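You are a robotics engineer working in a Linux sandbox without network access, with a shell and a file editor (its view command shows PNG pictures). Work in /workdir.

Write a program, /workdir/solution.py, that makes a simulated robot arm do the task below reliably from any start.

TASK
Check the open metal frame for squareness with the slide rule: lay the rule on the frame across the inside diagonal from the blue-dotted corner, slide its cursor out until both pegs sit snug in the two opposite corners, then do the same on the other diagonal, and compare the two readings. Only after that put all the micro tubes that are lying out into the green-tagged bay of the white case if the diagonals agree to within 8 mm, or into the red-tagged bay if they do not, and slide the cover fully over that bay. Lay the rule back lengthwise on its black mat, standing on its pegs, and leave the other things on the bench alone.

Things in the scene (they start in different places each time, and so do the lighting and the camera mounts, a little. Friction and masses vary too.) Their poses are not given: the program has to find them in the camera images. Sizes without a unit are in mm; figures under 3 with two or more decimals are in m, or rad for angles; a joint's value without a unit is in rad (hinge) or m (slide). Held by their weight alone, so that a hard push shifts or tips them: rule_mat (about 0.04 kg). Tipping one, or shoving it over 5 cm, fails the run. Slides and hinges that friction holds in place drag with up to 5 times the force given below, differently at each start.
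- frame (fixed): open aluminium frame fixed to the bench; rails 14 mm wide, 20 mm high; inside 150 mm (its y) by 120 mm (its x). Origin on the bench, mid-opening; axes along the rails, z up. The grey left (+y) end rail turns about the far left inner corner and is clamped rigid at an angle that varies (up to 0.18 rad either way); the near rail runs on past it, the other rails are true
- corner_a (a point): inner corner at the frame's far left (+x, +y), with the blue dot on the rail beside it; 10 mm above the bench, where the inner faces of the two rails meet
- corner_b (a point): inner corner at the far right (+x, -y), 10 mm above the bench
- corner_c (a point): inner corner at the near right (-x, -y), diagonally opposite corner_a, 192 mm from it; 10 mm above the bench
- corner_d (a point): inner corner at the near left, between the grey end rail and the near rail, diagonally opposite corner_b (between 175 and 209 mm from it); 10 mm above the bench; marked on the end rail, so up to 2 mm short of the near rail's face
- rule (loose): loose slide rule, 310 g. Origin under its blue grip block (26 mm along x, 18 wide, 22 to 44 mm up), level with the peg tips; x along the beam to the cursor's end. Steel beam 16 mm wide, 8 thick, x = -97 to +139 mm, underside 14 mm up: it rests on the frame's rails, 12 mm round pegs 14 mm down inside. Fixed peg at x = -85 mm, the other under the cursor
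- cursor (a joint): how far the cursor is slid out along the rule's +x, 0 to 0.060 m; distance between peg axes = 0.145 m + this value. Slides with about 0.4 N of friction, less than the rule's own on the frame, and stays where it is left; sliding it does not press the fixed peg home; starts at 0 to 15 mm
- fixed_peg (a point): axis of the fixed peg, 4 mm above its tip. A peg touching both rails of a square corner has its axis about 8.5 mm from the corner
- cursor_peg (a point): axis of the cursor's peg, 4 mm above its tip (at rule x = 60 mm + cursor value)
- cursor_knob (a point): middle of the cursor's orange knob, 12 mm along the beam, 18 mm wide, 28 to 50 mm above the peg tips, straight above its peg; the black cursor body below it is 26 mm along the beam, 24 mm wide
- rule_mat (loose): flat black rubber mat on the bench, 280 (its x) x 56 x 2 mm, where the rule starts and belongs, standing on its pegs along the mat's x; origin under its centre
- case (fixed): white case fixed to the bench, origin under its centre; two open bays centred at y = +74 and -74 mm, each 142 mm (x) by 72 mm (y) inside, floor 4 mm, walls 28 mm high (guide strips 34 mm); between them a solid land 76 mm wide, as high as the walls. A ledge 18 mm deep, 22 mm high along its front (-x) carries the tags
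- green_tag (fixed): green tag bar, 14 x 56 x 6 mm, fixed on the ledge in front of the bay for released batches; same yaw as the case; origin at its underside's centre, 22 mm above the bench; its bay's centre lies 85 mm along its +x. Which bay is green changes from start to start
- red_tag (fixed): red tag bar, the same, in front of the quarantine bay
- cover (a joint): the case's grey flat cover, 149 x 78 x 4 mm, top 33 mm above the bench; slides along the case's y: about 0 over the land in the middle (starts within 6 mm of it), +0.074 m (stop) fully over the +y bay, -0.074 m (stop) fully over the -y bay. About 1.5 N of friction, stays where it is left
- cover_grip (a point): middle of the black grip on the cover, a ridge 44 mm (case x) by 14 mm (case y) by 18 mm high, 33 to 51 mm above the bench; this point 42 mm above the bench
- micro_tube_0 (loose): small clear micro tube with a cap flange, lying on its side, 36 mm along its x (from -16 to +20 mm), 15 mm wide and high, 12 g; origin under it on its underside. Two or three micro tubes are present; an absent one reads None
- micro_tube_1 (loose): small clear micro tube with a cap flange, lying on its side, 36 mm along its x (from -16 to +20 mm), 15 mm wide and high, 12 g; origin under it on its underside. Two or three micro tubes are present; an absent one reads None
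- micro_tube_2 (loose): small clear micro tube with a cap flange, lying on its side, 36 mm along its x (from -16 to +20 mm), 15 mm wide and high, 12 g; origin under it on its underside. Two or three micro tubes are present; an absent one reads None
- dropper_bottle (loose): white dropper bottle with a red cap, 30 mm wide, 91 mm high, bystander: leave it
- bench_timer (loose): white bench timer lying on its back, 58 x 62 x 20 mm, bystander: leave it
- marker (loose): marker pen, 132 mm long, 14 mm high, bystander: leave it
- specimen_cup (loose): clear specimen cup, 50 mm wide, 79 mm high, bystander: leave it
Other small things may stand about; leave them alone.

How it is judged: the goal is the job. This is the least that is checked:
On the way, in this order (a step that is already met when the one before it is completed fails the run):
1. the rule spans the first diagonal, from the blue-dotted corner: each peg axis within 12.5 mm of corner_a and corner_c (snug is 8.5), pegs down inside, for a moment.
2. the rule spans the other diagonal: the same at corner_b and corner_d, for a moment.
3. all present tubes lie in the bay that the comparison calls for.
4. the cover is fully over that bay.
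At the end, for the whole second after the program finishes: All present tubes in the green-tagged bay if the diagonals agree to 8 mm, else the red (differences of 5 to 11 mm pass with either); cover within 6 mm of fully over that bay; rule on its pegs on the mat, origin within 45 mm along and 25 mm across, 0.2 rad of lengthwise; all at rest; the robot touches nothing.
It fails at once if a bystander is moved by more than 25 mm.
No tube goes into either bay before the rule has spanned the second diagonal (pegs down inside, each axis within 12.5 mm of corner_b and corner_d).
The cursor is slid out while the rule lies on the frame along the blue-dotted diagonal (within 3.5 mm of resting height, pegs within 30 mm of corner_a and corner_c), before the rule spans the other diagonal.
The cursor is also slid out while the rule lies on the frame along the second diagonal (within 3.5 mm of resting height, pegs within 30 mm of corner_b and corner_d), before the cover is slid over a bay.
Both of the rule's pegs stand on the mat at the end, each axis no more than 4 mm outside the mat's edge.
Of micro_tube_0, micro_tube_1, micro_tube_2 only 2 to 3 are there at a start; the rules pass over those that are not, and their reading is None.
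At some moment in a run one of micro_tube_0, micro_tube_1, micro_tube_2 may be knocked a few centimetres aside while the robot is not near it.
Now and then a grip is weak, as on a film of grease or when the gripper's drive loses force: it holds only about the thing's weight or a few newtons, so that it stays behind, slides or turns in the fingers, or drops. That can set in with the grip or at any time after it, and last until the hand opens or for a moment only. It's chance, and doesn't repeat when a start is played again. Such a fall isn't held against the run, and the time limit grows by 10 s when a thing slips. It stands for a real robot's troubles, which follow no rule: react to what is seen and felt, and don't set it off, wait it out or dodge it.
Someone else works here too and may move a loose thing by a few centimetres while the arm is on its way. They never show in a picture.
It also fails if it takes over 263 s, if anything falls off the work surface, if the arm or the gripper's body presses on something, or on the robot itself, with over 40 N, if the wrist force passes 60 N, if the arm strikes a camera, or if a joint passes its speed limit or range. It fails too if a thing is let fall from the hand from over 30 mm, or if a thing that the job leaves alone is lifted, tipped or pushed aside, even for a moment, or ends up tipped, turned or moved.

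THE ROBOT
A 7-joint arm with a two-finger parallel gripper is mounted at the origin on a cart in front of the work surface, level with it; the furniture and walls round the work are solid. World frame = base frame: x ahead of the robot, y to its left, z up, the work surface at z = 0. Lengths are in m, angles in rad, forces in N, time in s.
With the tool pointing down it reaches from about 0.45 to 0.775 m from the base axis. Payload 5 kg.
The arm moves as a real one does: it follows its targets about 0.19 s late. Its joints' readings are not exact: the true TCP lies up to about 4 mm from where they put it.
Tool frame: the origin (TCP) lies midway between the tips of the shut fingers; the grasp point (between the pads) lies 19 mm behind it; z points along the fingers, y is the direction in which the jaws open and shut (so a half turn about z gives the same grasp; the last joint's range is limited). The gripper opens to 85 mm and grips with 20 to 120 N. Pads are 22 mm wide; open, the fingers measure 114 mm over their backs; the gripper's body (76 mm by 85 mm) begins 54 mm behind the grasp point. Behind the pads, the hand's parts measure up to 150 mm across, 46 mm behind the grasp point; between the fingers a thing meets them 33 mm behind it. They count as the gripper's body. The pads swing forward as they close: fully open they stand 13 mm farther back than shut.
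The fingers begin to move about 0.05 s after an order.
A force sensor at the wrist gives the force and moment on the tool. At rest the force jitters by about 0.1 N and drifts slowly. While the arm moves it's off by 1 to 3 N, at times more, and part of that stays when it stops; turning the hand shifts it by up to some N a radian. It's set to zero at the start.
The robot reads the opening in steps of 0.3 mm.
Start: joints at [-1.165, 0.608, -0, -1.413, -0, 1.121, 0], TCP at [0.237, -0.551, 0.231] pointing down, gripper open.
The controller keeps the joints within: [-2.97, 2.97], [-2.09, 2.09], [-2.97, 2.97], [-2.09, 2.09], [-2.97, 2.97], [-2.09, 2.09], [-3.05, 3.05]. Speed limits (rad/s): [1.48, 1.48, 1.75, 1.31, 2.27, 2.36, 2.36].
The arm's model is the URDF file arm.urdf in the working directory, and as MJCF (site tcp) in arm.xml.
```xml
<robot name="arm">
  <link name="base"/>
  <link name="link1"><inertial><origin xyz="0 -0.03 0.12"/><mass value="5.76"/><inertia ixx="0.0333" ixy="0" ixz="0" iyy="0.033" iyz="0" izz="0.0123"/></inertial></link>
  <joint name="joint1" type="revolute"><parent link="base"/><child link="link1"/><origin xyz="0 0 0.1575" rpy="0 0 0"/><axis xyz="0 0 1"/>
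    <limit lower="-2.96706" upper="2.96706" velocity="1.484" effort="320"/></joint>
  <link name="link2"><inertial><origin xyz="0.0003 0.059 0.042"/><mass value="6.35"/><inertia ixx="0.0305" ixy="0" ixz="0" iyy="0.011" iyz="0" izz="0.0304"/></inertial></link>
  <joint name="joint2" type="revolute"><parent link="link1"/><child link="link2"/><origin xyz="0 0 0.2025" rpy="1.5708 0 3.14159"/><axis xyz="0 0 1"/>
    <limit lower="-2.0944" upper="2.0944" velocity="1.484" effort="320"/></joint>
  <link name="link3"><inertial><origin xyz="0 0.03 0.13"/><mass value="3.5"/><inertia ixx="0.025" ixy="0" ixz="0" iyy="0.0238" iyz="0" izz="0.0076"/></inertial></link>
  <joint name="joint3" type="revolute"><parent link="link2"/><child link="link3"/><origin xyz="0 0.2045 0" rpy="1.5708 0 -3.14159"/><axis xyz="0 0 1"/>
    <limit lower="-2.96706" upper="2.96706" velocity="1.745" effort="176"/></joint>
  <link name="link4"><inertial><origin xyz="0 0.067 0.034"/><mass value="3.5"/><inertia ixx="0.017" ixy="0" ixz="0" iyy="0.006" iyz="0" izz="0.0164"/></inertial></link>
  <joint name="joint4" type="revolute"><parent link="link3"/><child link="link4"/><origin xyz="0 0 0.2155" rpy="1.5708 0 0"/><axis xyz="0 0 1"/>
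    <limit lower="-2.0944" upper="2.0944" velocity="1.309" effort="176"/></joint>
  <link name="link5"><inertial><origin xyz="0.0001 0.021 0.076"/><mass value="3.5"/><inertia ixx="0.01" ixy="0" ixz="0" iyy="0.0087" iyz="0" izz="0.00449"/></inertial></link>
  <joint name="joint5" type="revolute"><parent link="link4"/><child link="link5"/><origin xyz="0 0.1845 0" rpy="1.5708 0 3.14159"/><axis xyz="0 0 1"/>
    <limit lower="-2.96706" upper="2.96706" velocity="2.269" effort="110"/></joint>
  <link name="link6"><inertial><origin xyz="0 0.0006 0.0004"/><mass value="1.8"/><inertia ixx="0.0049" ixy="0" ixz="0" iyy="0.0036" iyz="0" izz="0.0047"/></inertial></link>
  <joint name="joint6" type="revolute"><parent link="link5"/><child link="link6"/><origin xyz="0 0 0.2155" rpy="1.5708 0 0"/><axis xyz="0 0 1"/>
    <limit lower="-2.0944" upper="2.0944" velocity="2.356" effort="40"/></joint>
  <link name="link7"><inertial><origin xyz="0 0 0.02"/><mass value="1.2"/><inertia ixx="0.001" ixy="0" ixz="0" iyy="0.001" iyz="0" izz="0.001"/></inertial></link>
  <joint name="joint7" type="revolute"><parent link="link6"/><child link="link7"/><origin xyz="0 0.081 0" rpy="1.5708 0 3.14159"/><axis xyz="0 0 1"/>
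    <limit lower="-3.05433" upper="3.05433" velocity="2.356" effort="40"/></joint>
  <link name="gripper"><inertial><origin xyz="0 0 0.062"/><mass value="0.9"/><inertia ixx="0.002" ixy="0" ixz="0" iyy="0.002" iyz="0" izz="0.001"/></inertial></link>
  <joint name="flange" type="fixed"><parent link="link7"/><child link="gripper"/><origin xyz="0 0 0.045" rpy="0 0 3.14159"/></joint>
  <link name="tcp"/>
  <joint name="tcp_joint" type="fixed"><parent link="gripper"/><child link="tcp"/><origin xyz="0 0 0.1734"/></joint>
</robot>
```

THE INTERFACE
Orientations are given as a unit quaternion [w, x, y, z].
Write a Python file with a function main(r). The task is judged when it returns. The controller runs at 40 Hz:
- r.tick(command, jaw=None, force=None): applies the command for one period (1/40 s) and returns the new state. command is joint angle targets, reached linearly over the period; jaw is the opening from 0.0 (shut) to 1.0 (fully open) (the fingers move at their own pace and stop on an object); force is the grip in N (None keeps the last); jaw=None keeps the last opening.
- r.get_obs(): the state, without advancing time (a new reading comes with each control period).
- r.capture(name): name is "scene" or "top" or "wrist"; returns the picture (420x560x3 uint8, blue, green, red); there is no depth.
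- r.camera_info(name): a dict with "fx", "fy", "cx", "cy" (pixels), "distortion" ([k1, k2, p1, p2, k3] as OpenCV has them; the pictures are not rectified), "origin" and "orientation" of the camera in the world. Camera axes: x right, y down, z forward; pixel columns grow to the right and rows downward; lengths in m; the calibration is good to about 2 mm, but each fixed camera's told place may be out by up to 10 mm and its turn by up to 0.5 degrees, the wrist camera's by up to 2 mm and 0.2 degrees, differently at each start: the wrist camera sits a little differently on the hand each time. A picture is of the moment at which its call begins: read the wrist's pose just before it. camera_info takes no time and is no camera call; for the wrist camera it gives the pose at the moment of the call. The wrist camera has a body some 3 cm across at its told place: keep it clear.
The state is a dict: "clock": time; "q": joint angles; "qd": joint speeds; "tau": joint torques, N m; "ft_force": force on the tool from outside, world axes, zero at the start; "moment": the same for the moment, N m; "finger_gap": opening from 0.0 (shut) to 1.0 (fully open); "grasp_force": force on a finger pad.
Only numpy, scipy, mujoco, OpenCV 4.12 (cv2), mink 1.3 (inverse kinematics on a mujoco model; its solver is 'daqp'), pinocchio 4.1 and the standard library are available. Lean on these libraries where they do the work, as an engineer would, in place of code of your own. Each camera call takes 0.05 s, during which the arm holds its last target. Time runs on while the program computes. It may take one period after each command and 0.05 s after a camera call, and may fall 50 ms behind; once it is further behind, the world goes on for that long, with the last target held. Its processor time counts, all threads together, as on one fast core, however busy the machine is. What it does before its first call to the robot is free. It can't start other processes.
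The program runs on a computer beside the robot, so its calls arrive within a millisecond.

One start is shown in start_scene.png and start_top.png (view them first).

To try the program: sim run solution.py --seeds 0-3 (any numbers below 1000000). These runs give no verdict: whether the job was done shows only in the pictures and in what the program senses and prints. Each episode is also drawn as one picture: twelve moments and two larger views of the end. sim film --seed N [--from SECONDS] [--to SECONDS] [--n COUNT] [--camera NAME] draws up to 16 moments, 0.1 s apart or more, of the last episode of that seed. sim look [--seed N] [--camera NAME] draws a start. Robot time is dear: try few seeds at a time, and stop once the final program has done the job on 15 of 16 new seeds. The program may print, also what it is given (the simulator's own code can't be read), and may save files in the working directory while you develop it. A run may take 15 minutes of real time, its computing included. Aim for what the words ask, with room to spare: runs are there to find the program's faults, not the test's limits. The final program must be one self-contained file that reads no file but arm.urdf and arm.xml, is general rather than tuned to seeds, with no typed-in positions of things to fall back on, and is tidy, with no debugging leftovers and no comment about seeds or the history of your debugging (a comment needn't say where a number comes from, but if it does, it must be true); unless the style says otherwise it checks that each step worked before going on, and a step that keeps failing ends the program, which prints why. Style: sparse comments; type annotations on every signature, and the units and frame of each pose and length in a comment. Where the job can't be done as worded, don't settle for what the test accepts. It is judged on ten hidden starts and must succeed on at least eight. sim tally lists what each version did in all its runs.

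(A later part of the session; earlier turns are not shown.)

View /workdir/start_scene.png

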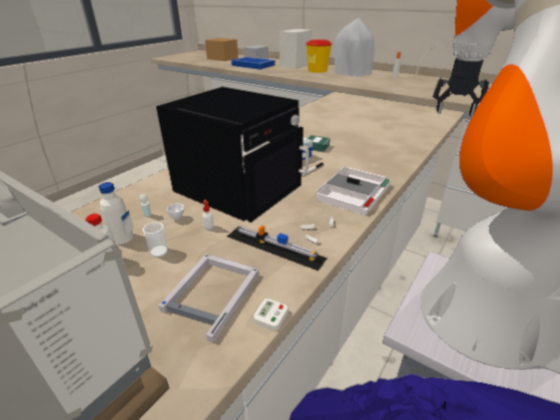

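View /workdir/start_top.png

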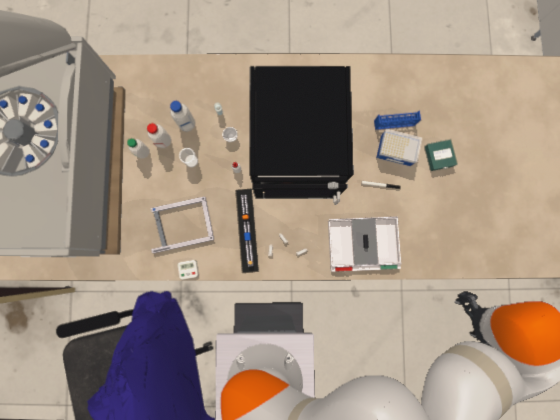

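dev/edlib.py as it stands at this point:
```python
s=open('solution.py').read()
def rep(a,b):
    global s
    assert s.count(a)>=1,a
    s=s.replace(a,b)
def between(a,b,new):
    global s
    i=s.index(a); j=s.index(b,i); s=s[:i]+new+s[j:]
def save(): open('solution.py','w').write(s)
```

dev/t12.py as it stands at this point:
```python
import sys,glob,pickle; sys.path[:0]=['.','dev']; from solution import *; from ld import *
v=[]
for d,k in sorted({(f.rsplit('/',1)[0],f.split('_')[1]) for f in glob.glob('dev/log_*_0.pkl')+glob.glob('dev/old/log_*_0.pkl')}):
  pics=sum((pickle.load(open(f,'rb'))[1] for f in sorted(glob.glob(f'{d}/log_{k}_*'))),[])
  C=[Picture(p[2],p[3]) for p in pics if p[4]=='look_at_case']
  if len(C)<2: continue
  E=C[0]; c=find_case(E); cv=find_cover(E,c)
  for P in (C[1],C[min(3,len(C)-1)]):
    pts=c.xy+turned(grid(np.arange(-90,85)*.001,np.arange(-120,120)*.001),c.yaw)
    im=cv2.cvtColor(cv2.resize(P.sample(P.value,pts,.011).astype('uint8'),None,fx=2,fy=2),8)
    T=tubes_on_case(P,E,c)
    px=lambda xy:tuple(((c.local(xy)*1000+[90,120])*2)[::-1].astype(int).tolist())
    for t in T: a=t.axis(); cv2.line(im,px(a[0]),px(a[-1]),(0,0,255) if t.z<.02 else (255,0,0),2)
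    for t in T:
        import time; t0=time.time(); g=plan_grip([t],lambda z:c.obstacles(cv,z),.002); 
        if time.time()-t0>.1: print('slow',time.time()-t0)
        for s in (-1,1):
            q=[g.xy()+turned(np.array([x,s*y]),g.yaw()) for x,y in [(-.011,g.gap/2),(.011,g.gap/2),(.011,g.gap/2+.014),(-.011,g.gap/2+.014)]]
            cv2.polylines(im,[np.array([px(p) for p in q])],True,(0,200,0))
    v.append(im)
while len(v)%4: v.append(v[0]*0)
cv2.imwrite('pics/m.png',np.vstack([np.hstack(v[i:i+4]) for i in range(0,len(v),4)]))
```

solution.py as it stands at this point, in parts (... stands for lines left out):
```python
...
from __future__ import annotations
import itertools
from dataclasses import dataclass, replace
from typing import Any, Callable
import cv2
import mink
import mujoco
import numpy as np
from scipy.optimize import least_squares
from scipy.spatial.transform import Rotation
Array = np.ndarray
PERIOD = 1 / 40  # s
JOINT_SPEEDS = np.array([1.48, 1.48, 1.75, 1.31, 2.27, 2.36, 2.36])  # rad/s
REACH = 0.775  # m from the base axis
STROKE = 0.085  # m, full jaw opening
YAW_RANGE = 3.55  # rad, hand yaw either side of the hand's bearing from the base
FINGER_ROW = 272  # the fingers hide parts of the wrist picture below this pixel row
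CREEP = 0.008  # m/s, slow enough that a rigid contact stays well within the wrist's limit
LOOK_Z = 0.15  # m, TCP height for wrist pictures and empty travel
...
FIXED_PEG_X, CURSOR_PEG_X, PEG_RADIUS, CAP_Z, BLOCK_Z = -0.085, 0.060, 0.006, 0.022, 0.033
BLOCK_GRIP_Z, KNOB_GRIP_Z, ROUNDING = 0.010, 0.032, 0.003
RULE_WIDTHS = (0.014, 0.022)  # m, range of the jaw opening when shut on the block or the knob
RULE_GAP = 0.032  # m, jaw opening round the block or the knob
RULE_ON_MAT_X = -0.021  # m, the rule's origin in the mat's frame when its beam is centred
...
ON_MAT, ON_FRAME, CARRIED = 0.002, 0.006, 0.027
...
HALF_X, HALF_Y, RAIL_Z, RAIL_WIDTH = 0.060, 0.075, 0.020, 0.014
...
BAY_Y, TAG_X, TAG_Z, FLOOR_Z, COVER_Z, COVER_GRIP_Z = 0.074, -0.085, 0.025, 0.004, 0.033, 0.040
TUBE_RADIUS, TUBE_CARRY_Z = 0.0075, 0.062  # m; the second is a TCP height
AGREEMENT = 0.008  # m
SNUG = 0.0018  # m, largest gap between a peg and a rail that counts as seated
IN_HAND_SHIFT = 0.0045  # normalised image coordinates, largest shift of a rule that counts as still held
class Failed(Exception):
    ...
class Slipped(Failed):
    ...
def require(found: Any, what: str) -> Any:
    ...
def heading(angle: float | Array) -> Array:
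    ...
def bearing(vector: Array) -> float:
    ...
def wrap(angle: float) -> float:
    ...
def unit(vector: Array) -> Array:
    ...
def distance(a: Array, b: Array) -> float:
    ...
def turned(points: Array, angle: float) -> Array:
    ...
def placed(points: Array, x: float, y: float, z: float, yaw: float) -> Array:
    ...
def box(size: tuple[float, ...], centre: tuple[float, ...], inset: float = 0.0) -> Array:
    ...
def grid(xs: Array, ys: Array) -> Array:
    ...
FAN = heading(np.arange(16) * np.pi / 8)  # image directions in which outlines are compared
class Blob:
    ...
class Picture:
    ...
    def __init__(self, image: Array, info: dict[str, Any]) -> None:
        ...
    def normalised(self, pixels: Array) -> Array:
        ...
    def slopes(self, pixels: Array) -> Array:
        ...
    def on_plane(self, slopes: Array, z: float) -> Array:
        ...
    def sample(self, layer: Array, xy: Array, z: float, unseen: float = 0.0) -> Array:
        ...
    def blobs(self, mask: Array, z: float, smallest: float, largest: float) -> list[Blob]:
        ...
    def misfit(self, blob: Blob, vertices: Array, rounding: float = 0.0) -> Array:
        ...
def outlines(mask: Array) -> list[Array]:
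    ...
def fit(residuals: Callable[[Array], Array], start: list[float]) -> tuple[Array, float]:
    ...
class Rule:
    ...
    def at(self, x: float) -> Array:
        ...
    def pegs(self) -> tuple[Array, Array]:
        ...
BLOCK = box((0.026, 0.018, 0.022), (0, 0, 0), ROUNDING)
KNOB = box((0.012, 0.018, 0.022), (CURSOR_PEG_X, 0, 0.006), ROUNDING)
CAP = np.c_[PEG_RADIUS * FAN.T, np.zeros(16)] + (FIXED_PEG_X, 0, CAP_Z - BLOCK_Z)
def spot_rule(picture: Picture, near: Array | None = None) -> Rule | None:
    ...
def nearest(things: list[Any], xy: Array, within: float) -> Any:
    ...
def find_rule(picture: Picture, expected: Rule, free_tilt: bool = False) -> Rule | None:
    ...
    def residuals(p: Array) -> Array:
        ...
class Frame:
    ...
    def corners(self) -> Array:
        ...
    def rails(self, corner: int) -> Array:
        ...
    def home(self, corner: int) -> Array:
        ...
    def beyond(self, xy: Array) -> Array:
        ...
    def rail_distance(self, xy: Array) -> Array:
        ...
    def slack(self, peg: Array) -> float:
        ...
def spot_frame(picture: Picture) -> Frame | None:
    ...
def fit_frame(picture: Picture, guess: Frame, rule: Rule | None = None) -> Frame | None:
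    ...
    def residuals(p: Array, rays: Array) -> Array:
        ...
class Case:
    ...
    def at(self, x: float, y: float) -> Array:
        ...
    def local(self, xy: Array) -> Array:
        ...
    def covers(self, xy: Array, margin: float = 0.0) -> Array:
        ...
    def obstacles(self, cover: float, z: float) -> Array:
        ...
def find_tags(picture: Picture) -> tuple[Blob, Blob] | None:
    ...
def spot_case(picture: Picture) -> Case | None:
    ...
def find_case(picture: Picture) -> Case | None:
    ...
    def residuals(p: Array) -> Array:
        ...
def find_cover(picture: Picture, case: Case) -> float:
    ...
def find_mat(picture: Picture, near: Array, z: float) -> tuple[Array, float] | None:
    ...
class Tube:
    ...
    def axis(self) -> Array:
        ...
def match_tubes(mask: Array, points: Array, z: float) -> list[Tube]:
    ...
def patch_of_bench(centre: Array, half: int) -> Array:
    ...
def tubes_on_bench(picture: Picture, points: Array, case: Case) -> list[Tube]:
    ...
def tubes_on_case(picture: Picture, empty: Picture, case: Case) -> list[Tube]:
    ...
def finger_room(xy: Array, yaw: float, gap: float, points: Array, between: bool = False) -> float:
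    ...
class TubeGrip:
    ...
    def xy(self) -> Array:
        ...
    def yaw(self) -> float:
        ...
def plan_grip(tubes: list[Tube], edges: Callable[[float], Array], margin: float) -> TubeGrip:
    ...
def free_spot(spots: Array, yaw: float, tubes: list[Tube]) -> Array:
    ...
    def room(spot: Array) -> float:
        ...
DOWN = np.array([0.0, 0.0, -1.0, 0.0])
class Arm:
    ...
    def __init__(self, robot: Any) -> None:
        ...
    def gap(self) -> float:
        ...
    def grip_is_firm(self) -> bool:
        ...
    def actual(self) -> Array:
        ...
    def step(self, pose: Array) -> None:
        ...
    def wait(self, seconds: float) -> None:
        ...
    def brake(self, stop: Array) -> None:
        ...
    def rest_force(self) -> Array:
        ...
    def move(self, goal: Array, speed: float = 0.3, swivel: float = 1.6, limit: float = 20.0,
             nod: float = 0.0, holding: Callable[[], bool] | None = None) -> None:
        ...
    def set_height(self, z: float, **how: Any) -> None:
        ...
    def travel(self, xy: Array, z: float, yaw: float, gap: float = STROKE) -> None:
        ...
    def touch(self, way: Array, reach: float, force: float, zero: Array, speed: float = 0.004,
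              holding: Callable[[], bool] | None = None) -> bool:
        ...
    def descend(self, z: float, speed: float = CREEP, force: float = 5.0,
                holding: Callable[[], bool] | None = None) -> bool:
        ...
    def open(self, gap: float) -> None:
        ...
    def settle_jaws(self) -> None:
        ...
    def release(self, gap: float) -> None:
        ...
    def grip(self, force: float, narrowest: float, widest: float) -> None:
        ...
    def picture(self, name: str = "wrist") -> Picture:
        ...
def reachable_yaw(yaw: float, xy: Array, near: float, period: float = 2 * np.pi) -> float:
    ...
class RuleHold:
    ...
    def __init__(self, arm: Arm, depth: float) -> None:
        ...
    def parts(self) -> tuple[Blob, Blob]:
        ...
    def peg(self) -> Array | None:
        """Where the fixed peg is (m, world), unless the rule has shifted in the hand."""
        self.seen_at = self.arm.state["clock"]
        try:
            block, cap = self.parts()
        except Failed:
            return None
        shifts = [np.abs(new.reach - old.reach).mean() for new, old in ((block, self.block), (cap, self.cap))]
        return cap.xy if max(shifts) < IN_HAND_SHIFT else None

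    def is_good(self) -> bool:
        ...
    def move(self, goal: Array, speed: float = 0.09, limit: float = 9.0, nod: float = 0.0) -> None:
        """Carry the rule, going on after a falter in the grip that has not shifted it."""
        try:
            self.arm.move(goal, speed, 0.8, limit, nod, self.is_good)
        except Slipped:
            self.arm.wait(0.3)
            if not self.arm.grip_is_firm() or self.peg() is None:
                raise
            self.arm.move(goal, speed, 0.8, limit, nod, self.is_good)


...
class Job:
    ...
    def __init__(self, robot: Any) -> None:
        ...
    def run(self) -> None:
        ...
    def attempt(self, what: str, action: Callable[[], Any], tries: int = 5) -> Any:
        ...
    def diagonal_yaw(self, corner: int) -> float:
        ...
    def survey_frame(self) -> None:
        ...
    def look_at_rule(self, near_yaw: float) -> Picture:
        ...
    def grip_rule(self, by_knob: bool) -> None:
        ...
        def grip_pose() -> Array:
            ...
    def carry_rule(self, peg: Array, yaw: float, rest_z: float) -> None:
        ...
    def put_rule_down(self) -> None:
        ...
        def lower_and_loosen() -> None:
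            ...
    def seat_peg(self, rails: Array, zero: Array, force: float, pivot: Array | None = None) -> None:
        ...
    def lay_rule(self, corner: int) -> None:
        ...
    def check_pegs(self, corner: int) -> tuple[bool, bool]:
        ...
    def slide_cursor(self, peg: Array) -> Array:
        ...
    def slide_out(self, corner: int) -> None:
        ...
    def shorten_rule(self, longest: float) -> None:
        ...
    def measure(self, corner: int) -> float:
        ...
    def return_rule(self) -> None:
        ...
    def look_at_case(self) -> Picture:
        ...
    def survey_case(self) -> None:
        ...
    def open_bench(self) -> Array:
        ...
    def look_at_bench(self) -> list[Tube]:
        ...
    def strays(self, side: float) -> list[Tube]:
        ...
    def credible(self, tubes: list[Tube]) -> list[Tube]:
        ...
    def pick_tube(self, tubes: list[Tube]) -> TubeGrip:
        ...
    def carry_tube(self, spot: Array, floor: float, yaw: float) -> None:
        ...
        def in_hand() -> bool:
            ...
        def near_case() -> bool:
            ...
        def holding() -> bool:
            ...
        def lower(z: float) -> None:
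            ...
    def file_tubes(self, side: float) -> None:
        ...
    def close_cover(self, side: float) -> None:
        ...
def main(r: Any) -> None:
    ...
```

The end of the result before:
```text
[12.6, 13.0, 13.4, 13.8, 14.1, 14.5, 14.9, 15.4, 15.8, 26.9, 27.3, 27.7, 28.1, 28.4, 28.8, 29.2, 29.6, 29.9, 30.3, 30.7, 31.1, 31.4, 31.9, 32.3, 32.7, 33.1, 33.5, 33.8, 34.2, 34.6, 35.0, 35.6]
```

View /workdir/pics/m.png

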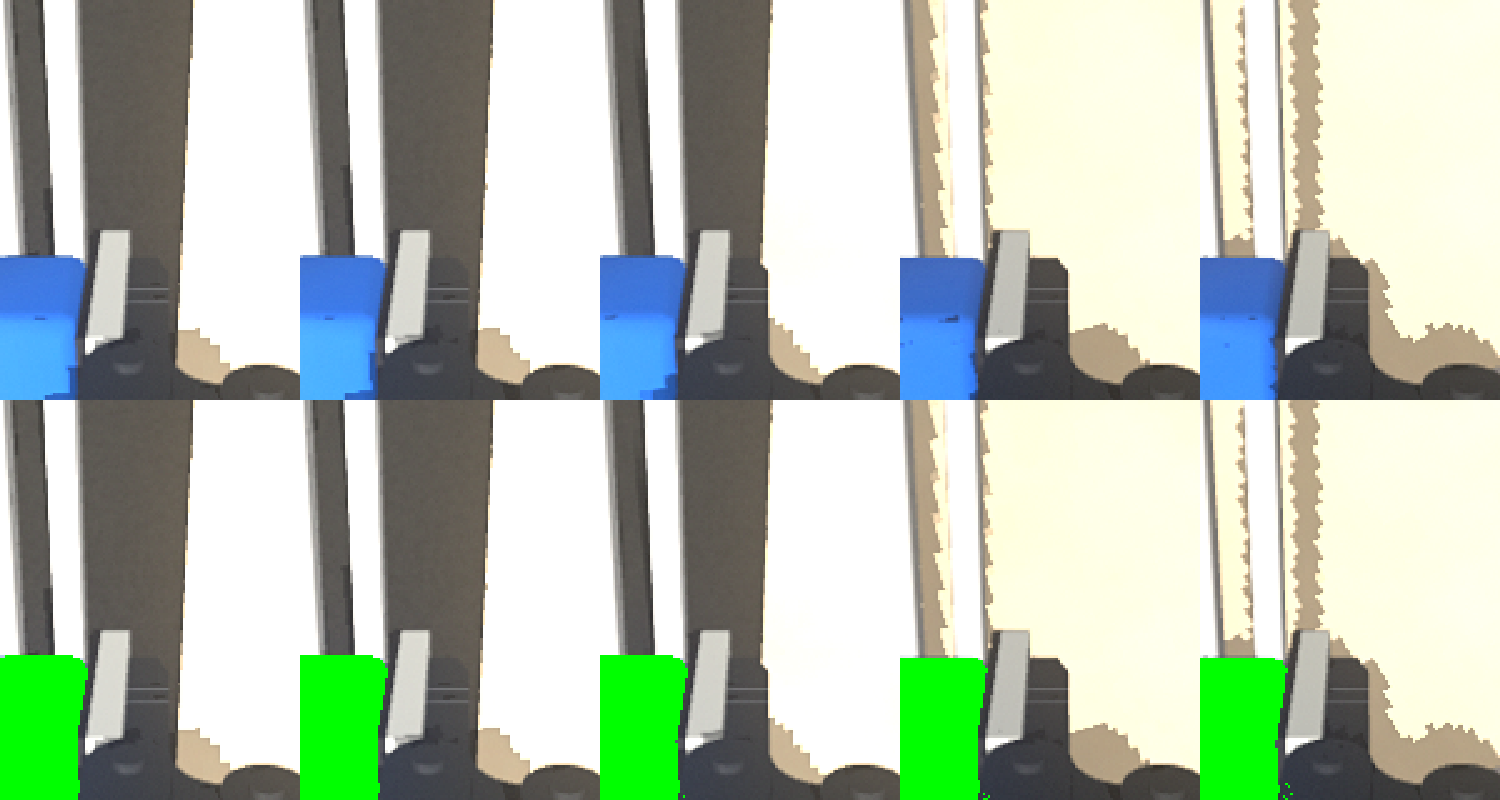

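```bash
cd /workdir && cat > dev/t16.py <<'EOF'
import sys,glob,pickle; sys.path[:0]=['.','dev']; from solution import *
np.set_printoptions(linewidth=200,precision=1,suppress=True)
k=sys.argv[1]
pics=sum((pickle.load(open(f,'rb'))[1] for f in sorted(glob.glob(f'dev/log_{k}_*'))),[])
P=[p for p in pics if p[4]=='parts']
ref=None; v=[]
for i,p in enumerate(P[:16]):
    Q=Picture(p[2],p[3]); b=max(Q.blobs(Q.blue,Q.origin[2]-.11,100,9000),key=lambda b:b.reach[0]+b.reach[8])
    if i in(0,9): ref=b
    print(i,(b.reach-ref.reach)*350)
    if i in (0,6,9,15):
        im=np.clip(p[2]*2.,0,255).astype('uint8'); m=im.copy(); m[Q.blue]=(0,255,0)
        v.append(cv2.resize(np.vstack([im[250:400,180:310],m[250:400,180:310]]),None,fx=2.5,fy=2.5,interpolation=0))
cv2.imwrite('pics/m.png',np.hstack(v))
EOF
python dev/t16.py 57873; grep -l "slip" /tmp/bash_jobs.*/*/stdout | wc -l; grep -h -B6 -A6 "^seed 4[145]: ran" /tmp/bash_jobs.*/*/stdout | cut -c1-260 | grep -E "seed|peaks"
```

View /workdir/pics/m.png

```text
0 [0. 0. 0. 0. 0. 0. 0. 0. 0. 0. 0. 0. 0. 0. 0. 0.]
1 [-1.  -0.9 -1.4  0.  -0.8  0.   0.   0.  -0.   0.   0.   0.   0.   0.   0.   0. ]
2 [-3.  -1.2 -0.7  0.  -0.8  0.   0.   0.  -0.   0.   0.   0.   0.   0.   0.   0. ]
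3 [-6.9 -6.3 -5.   0.  -0.8  0.   0.   0.  -0.   0.   0.   0.   0.   0.   0.   0. ]
4 [-6.1 -3.3 -1.4  0.  -0.8  0.   0.   0.  -0.   0.   0.   0.   0.   0.   0.   0. ]
5 [-6.9 -8.9 -5.6  0.  -0.8  0.   0.   0.   0.   0.   0.   0.   0.   0.   0.   0. ]
6 [ -6.9 -10.7  -6.3  -1.   -1.   -0.8  -0.7   0.    0.    0.    0.    0.    0.    0.    0.    0. ]
7 [-6.9 -6.1 -5.8 -1.  -1.  -0.8 -0.7  0.   0.   0.   0.   0.   0.   0.   0.   0. ]
8 [-6.9 -8.9 -5.7 -1.  -1.  -0.8 -0.7  0.   0.   0.   0.  -0.4  0.   0.   0.   0. ]
9 [0. 0. 0. 0. 0. 0. 0. 0. 0. 0. 0. 0. 0. 0. 0. 0.]
10 [0.  0.  0.  0.  0.  0.  0.  0.  0.  0.  0.  0.  0.  0.2 0.  0. ]
11 [-3.  -4.  -2.8  0.   0.   0.2  0.   0.   0.   0.   0.   0.   0.   0.2  0.   0. ]
12 [-3.8 -6.8 -3.5  0.  -0.   0.2  0.   0.   0.   0.   0.   0.   0.   0.2  0.   0. ]
13 [-3.8 -3.9 -2.1  0.   0.   0.2  0.   0.   0.   0.   0.   0.   0.   0.2  0.   0. ]
14 [-3.8 -9.5 -4.8  0.   0.   0.  -0.7  0.   0.  -0.1  0.   0.   0.   0.2  0.   0. ]
15 [ -3.8 -10.3  -4.8   0.    0.    0.2   0.    0.    0.   -0.    0.    0.    0.    0.2   0.    0. ]
0
```

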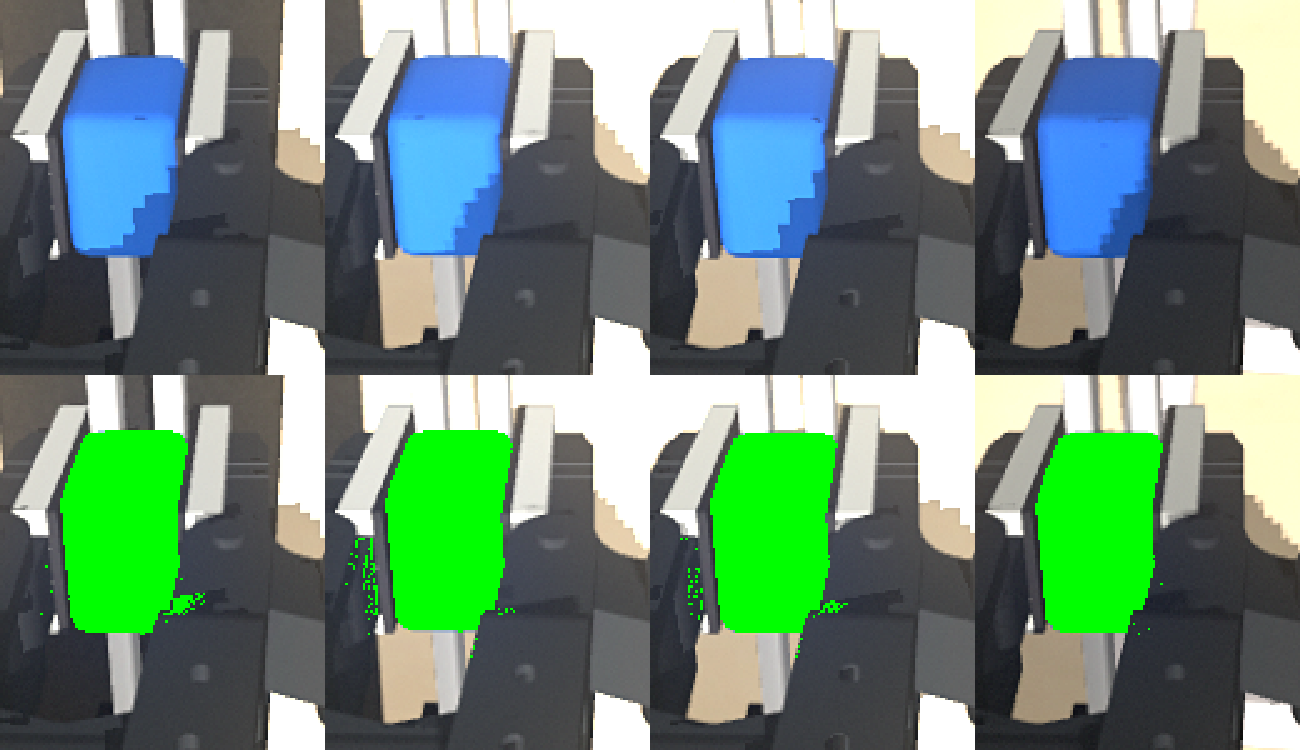

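```bash
cd /workdir && cat > dev/ed15.py <<'EOF'
import sys,re; sys.path.insert(0,'dev')
from edlib import rep,between,save
rep('''        shifts = [np.abs(new.reach - old.reach).mean() for new, old in ((block, self.block), (cap, self.cap))]
        return cap.xy if max(shifts) < IN_HAND_SHIFT else None
''','''        # Only the block's upper outline counts: lower down, the fingers reflect its blue.
        shifts = np.abs(block.reach - self.block.reach)[FAN[1] < -0.5], np.abs(cap.reach - self.cap.reach)
        return cap.xy if max(shift.mean() for shift in shifts) < IN_HAND_SHIFT else None
''')
save()
EOF
python dev/ed15.py; cat > dev/t17.py <<'EOF'
import sys,glob,pickle; sys.path[:0]=['.','dev']; from solution import *
np.set_printoptions(linewidth=200,precision=1,suppress=True)
for k in sorted({f.split('_')[1] for f in glob.glob('dev/log_*_0.pkl')}):
    D=[pickle.load(open(f,'rb')) for f in sorted(glob.glob(f'dev/log_{k}_*'))]; log=D[0][0]; pics=sum((d[1] for d in D),[])
    T=np.array([l[0] for l in log]); J=np.array([l[7] for l in log]); G=np.array([l[6] for l in log]); gap=np.array([l[5] for l in log])*85
    e=np.diff(np.r_[0,J==0,0]); out=[]; weak=[]
    for a,b in zip(np.where(e==1)[0],np.where(e==-1)[0]):
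        g=G[a:b]; 
        if b-a>30: 
            ref=np.max(g); 
            lo=g[25:]; 
            if lo.min()<8: weak.append((round(T[a+25+np.argmax(lo<8)],1),round(float(lo.min()),1),round(float(gap[b-1]),1)))
        P=[p for p in pics if p[4]=='parts' and T[a]<p[0]<T[b-1]]
        R=[]
        for p in P:
            Q=Picture(p[2],p[3]); B=Q.blobs(Q.blue,Q.origin[2]-.11,100,9000)
            if B: R.append(max(B,key=lambda b:b.reach[0]+b.reach[8]).reach)
        if len(R)>1:
            d=np.abs(np.array(R)-R[0])*350; out.append((round(d.mean(1).max(),1),round(d[:,FAN[1]<-.5].mean(1).max(),1)))
    print(k,np.array(out).tolist(),'weak',np.array(weak).tolist())
EOF
python dev/t17.py
```

```text
22401 [[0.2, 0.2]] weak [[46.5, 0.0, 0.0], [81.0, 0.0, 0.0], [117.0, 0.1, 13.1]]
23484 [[0.1, 0.0], [0.2, 0.5], [0.2, 0.1]] weak []
29094 [[0.4, 0.4], [0.0, 0.0], [0.3, 0.1]] weak []
30589 [[0.3, 0.3], [0.1, 0.0], [0.2, 0.3]] weak [[130.0, 1.1, 13.9]]
46354 [[0.4, 0.4], [0.2, 0.2], [0.3, 0.3]] weak []
57873 [[1.7, 0.1], [1.7, 0.2]] weak []
58710 [[0.4, 0.3], [0.2, 0.0], [0.4, 0.5]] weak [[148.6, 1.0, 13.9], [168.2, 1.2, 13.9]]
86476 [[0.4, 0.2], [0.2, 0.2], [0.2, 0.3]] weak []
89685 [[0.2, 0.2], [0.1, 0.0], [0.3, 0.4]] weak [[54.0, 7.8, 17.7]]
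90411 [[0.3, 0.3], [0.1, 0.0], [0.5, 0.5]] weak [[131.2, 3.7, 14.5]]
```

```bash
cd /workdir && cat > dev/ed16.py <<'EOF'
import sys,re; sys.path.insert(0,'dev')
from edlib import rep,between,save
rep('''            if not self.arm.grip_is_firm() or self.peg() is None:
                raise
''','''            if not self.arm.grip_is_firm():
                raise Slipped("the grip has gone weak") from None
            if self.peg() is None:
                raise Slipped("the rule has shifted in the hand") from None
''')
save()
EOF
python dev/ed16.py; sim run solution.py --seeds 204-207 2>&1 | tail -60
```

```text
seed 204: ran (182.27 s, 0.07 s of it while the program computed)
  peaks (forces smoothed over 0.04 s; joint_speed as a share of its limit): {'wrist_N': 22.93, 'joint_speed': 0.68}; upsets: ['micro_tube_0 knocked at 22.3 s']
  printed:
    at 66 s, trying to measure the other diagonal: the grip has gone weak
    the rule reads 175.3 and 183.1 mm: green bay
    done
seed 205: ran (193.02 s, 0.12 s of it while the program computed)
  peaks (forces smoothed over 0.04 s; joint_speed as a share of its limit): {'wrist_N': 20.14, 'joint_speed': 0.68}; upsets: ['micro_tube_0 was moved 21 mm at 1.8 s', 'micro_tube_0 knocked at 12.6 s']
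  printed:
    the rule reads 175.6 and 188.8 mm: red bay
    at 171 s, trying to put the rule back: the grip has gone weak
    done
seed 206: ran (153.71 s, 0.06 s of it while the program computed)
  peaks (forces smoothed over 0.04 s; joint_speed as a share of its limit): {'wrist_N': 18.01, 'joint_speed': 0.69}; upsets: ['micro_tube_1 was moved 22 mm at 2.3 s', 'micro_tube_2 knocked at 56.1 s']
  printed:
    the rule reads 174.7 and 163.6 mm: red bay
    done
seed 207: ran (178.44 s, 0.14 s of it while the program computed)
  peaks (forces smoothed over 0.04 s; joint_speed as a share of its limit): {'wrist_N': 21.18, 'joint_speed': 0.7}; upsets: ['micro_tube_1 was moved 16 mm at 1.7 s', 'micro_tube_2 knocked at 43.1 s']
  printed:
    the rule reads 175.3 and 182.2 mm: green bay
    at 93 s, trying to file the tubes: the grip slipped
    done
seed 204 drawn, picture: /workdir/pics/film_73_204.png
seed 205 drawn, picture: /workdir/pics/film_73_205.png
seed 206 drawn, picture: /workdir/pics/film_73_206.png
seed 207 drawn, picture: /workdir/pics/film_73_207.png
4 run
```

```bash
cd /workdir && sim run solution.py --seeds 208-211 2>&1 | tail -60
```

View /workdir/pics/film_73_207.png

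```text
seed 208: ran (155.8 s, 0.07 s of it while the program computed)
  peaks (forces smoothed over 0.04 s; joint_speed as a share of its limit): {'wrist_N': 20.0, 'joint_speed': 0.69}; upsets: ['micro_tube_0 knocked at 29.3 s']
  printed:
    the rule reads 174.0 and 160.7 mm: red bay
    done
seed 209: ran (162.35 s, 0.07 s of it while the program computed)
  peaks (forces smoothed over 0.04 s; joint_speed as a share of its limit): {'wrist_N': 18.47, 'joint_speed': 0.68}
  printed:
    the rule reads 174.2 and 168.5 mm: green bay
    done
seed 210: ran (181.89 s, 0.07 s of it while the program computed)
  peaks (forces smoothed over 0.04 s; joint_speed as a share of its limit): {'wrist_N': 23.42, 'joint_speed': 0.68}; upsets: ['micro_tube_1 was moved 23 mm at 1.8 s', 'micro_tube_1 knocked at 39.6 s']
  printed:
    the rule reads 175.0 and 176.4 mm: green bay
    at 97 s, trying to file the tubes: the grip slipped
    done
seed 211: ran (160.36 s, 0.13 s of it while the program computed)
  peaks (forces smoothed over 0.04 s; joint_speed as a share of its limit): {'wrist_N': 18.06, 'joint_speed': 0.69}; upsets: ['micro_tube_1 was moved 22 mm at 1.9 s', 'micro_tube_2 knocked at 26.3 s']
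  printed:
    the rule reads 175.2 and 173.1 mm: green bay
    done
seed 208 drawn, picture: /workdir/pics/film_77_208.png
seed 209 drawn, picture: /workdir/pics/film_77_209.png
seed 210 drawn, picture: /workdir/pics/film_77_210.png
seed 211 drawn, picture: /workdir/pics/film_77_211.png
4 run
```

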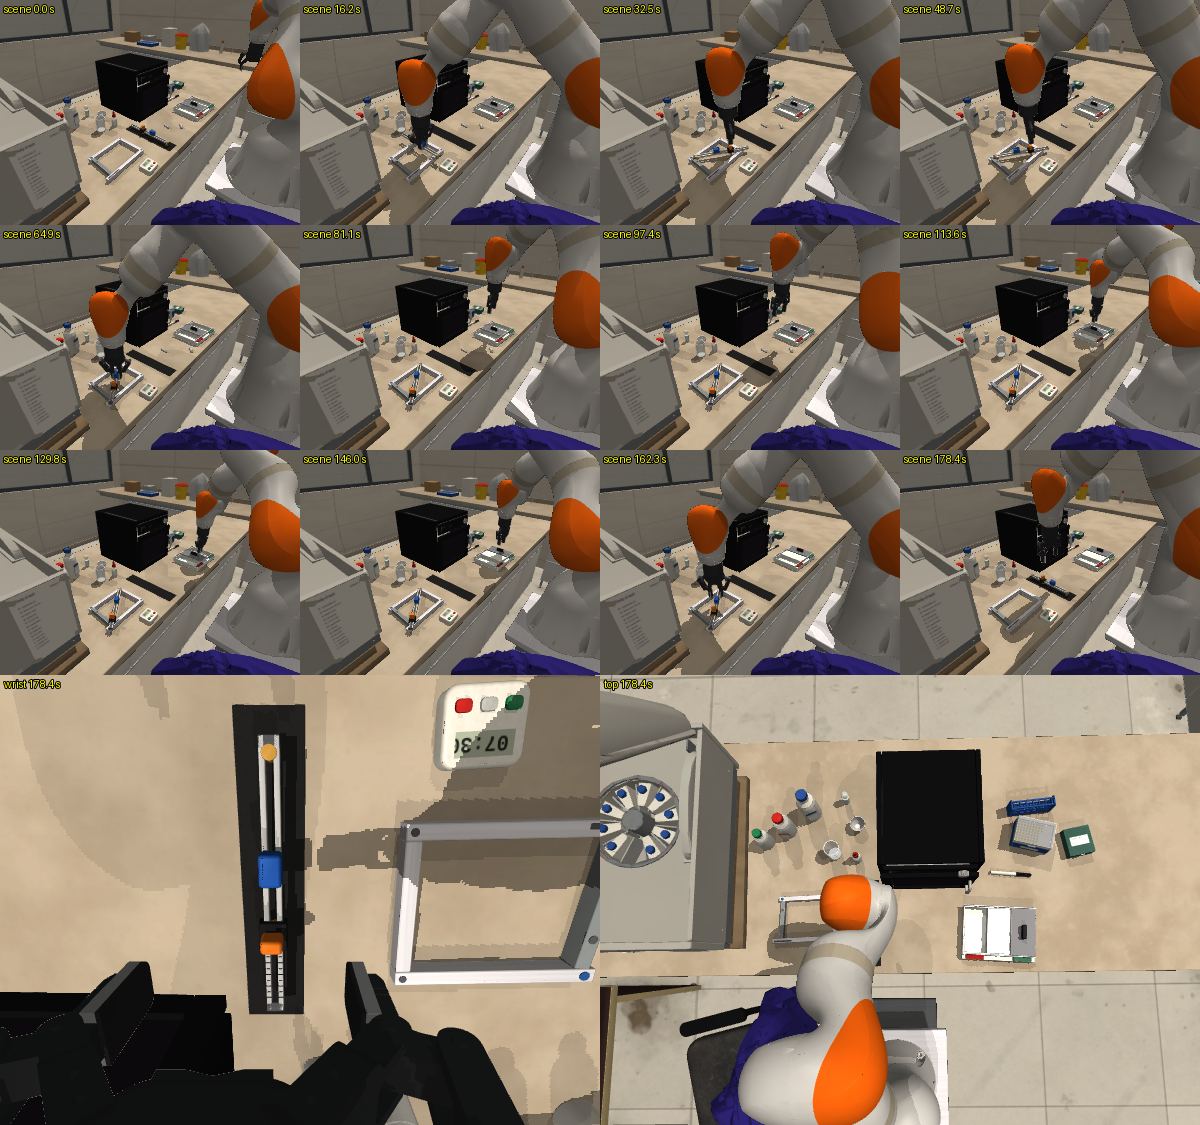

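```bash
cd /workdir && sim run solution.py --seeds 212-215 2>&1 | tail -60
```

```bash
cd /workdir && sim run solution.py --seeds 216-219 2>&1 | tail -60; sim tally | tail -4
```

```text
seed 212: ran (186.12 s, 0.1 s of it while the program computed)
  peaks (forces smoothed over 0.04 s; joint_speed as a share of its limit): {'wrist_N': 23.08, 'joint_speed': 0.68}
  printed:
    the rule reads 175.3 and 170.7 mm: green bay
    at 151 s, trying to close the cover: the cover is not fully over the bay
    at 159 s, trying to close the cover: the cover is not fully over the bay
    at 168 s, trying to close the cover: the cover is not fully over the bay
    at 176 s, trying to close the cover: the cover is not fully over the bay
    at 185 s, trying to close the cover: the cover is not fully over the bay
    stopped: could not close the cover in 5 tries
seed 213: ran (163.17 s, 0.07 s of it while the program computed)
  peaks (forces smoothed over 0.04 s; joint_speed as a share of its limit): {'wrist_N': 15.73, 'joint_speed': 0.69}
  printed:
    the rule reads 176.1 and 189.2 mm: red bay
    done
seed 214: ran (191.45 s, 0.07 s of it while the program computed)
  peaks (forces smoothed over 0.04 s; joint_speed as a share of its limit): {'wrist_N': 21.28, 'joint_speed': 0.69}; upsets: ['micro_tube_0 was moved 24 mm at 1.9 s', 'micro_tube_2 knocked at 20.5 s']
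  printed:
    the rule reads 176.0 and 191.7 mm: red bay
    at 109 s, trying to file the tubes: the grip slipped
    done
seed 215: ran (180.4 s)
  peaks (forces smoothed over 0.04 s; joint_speed as a share of its limit): {'wrist_N': 26.61, 'joint_speed': 0.67}; upsets: ['micro_tube_0 was moved 25 mm at 1.8 s', 'micro_tube_0 knocked at 51.8 s']
  printed:
    the rule reads 174.8 and 172.5 mm: green bay
    at 111 s, trying to file the tubes: the grip slipped
    at 145 s, trying to close the cover: the cover is not fully over the bay
    at 154 s, trying to close the cover: the cover is not fully over the bay
    at 162 s, trying to close the cover: the cover is not fully over the bay
    at 170 s, trying to close the cover: the cover is not fully over the bay
    at 179 s, trying to close the cover: the cover is not fully over the bay
    stopped: could not close the cover in 5 tries
seed 212 drawn, picture: /workdir/pics/film_81_212.png
seed 213 drawn, picture: /workdir/pics/film_81_213.png
seed 214 drawn, picture: /workdir/pics/film_81_214.png
seed 215 drawn, picture: /workdir/pics/film_81_215.png
4 run
```

```text
seed 216: ran (212.81 s, 0.11 s of it while the program computed)
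  peaks (forces smoothed over 0.04 s; joint_speed as a share of its limit): {'wrist_N': 21.9, 'joint_speed': 0.7}; upsets: ['micro_tube_0 was moved 17 mm at 1.5 s', 'micro_tube_2 knocked at 17.1 s']
  printed:
    the rule reads 175.2 and 175.9 mm: green bay
    at 113 s, trying to file the tubes: the grip slipped
    at 146 s, trying to file the tubes: the grip slipped
    done
seed 217: ran (164.69 s, 0.07 s of it while the program computed)
  peaks (forces smoothed over 0.04 s; joint_speed as a share of its limit): {'wrist_N': 23.38, 'joint_speed': 0.69}; upsets: ['micro_tube_0 knocked at 18.6 s']
  printed:
    the rule reads 174.9 and 168.3 mm: green bay
    done
seed 218: ran (184.85 s, 0.28 s of it while the program computed)
  peaks (forces smoothed over 0.04 s; joint_speed as a share of its limit): {'wrist_N': 20.73, 'joint_speed': 0.68}; upsets: ['micro_tube_0 was moved 30 mm at 1.8 s', 'micro_tube_1 knocked at 15.3 s']
  printed:
    the rule reads 175.3 and 187.9 mm: red bay
    done
seed 219: ran (191.62 s, 0.05 s of it while the program computed)
  peaks (forces smoothed over 0.04 s; joint_speed as a share of its limit): {'wrist_N': 27.66, 'joint_speed': 0.7}; upsets: ['micro_tube_1 was moved 19 mm at 1.5 s', 'micro_tube_2 knocked at 23.7 s']
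  printed:
    at 14 s, trying to measure the blue-dotted diagonal: the grip has gone weak
    at 77 s, trying to measure the other diagonal: the rule has shifted in the hand
    the rule reads 175.4 and 186.0 mm: red bay
    done
seed 216 drawn, picture: /workdir/pics/film_85_216.png
seed 217 drawn, picture: /workdir/pics/film_85_217.png
seed 218 drawn, picture: /workdir/pics/film_85_218.png
seed 219 drawn, picture: /workdir/pics/film_85_219.png
4 run
version 11, dev/h.py: 8 runs, on seeds 40-47; peak wrist force 28 N, highest fall 1 mm, largest shift of a thing to be left alone 0 mm
version 12, solution.py: 4 runs, on seeds 200-203; peak wrist force 23 N, highest fall 2 mm, largest shift of a thing to be left alone 0 mm
version 13, dev/hc.py: 1 runs, on seeds 203; peak wrist force 14 N, highest fall 0 mm, largest shift of a thing to be left alone 0 mm
version 14, solution.py as it stands: 16 runs, on seeds 204-219; peak wrist force 28 N, highest fall 4 mm, largest shift of a thing to be left alone 0 mm
```

View /workdir/pics/film_81_212.png

View /workdir/pics/film_81_215.png

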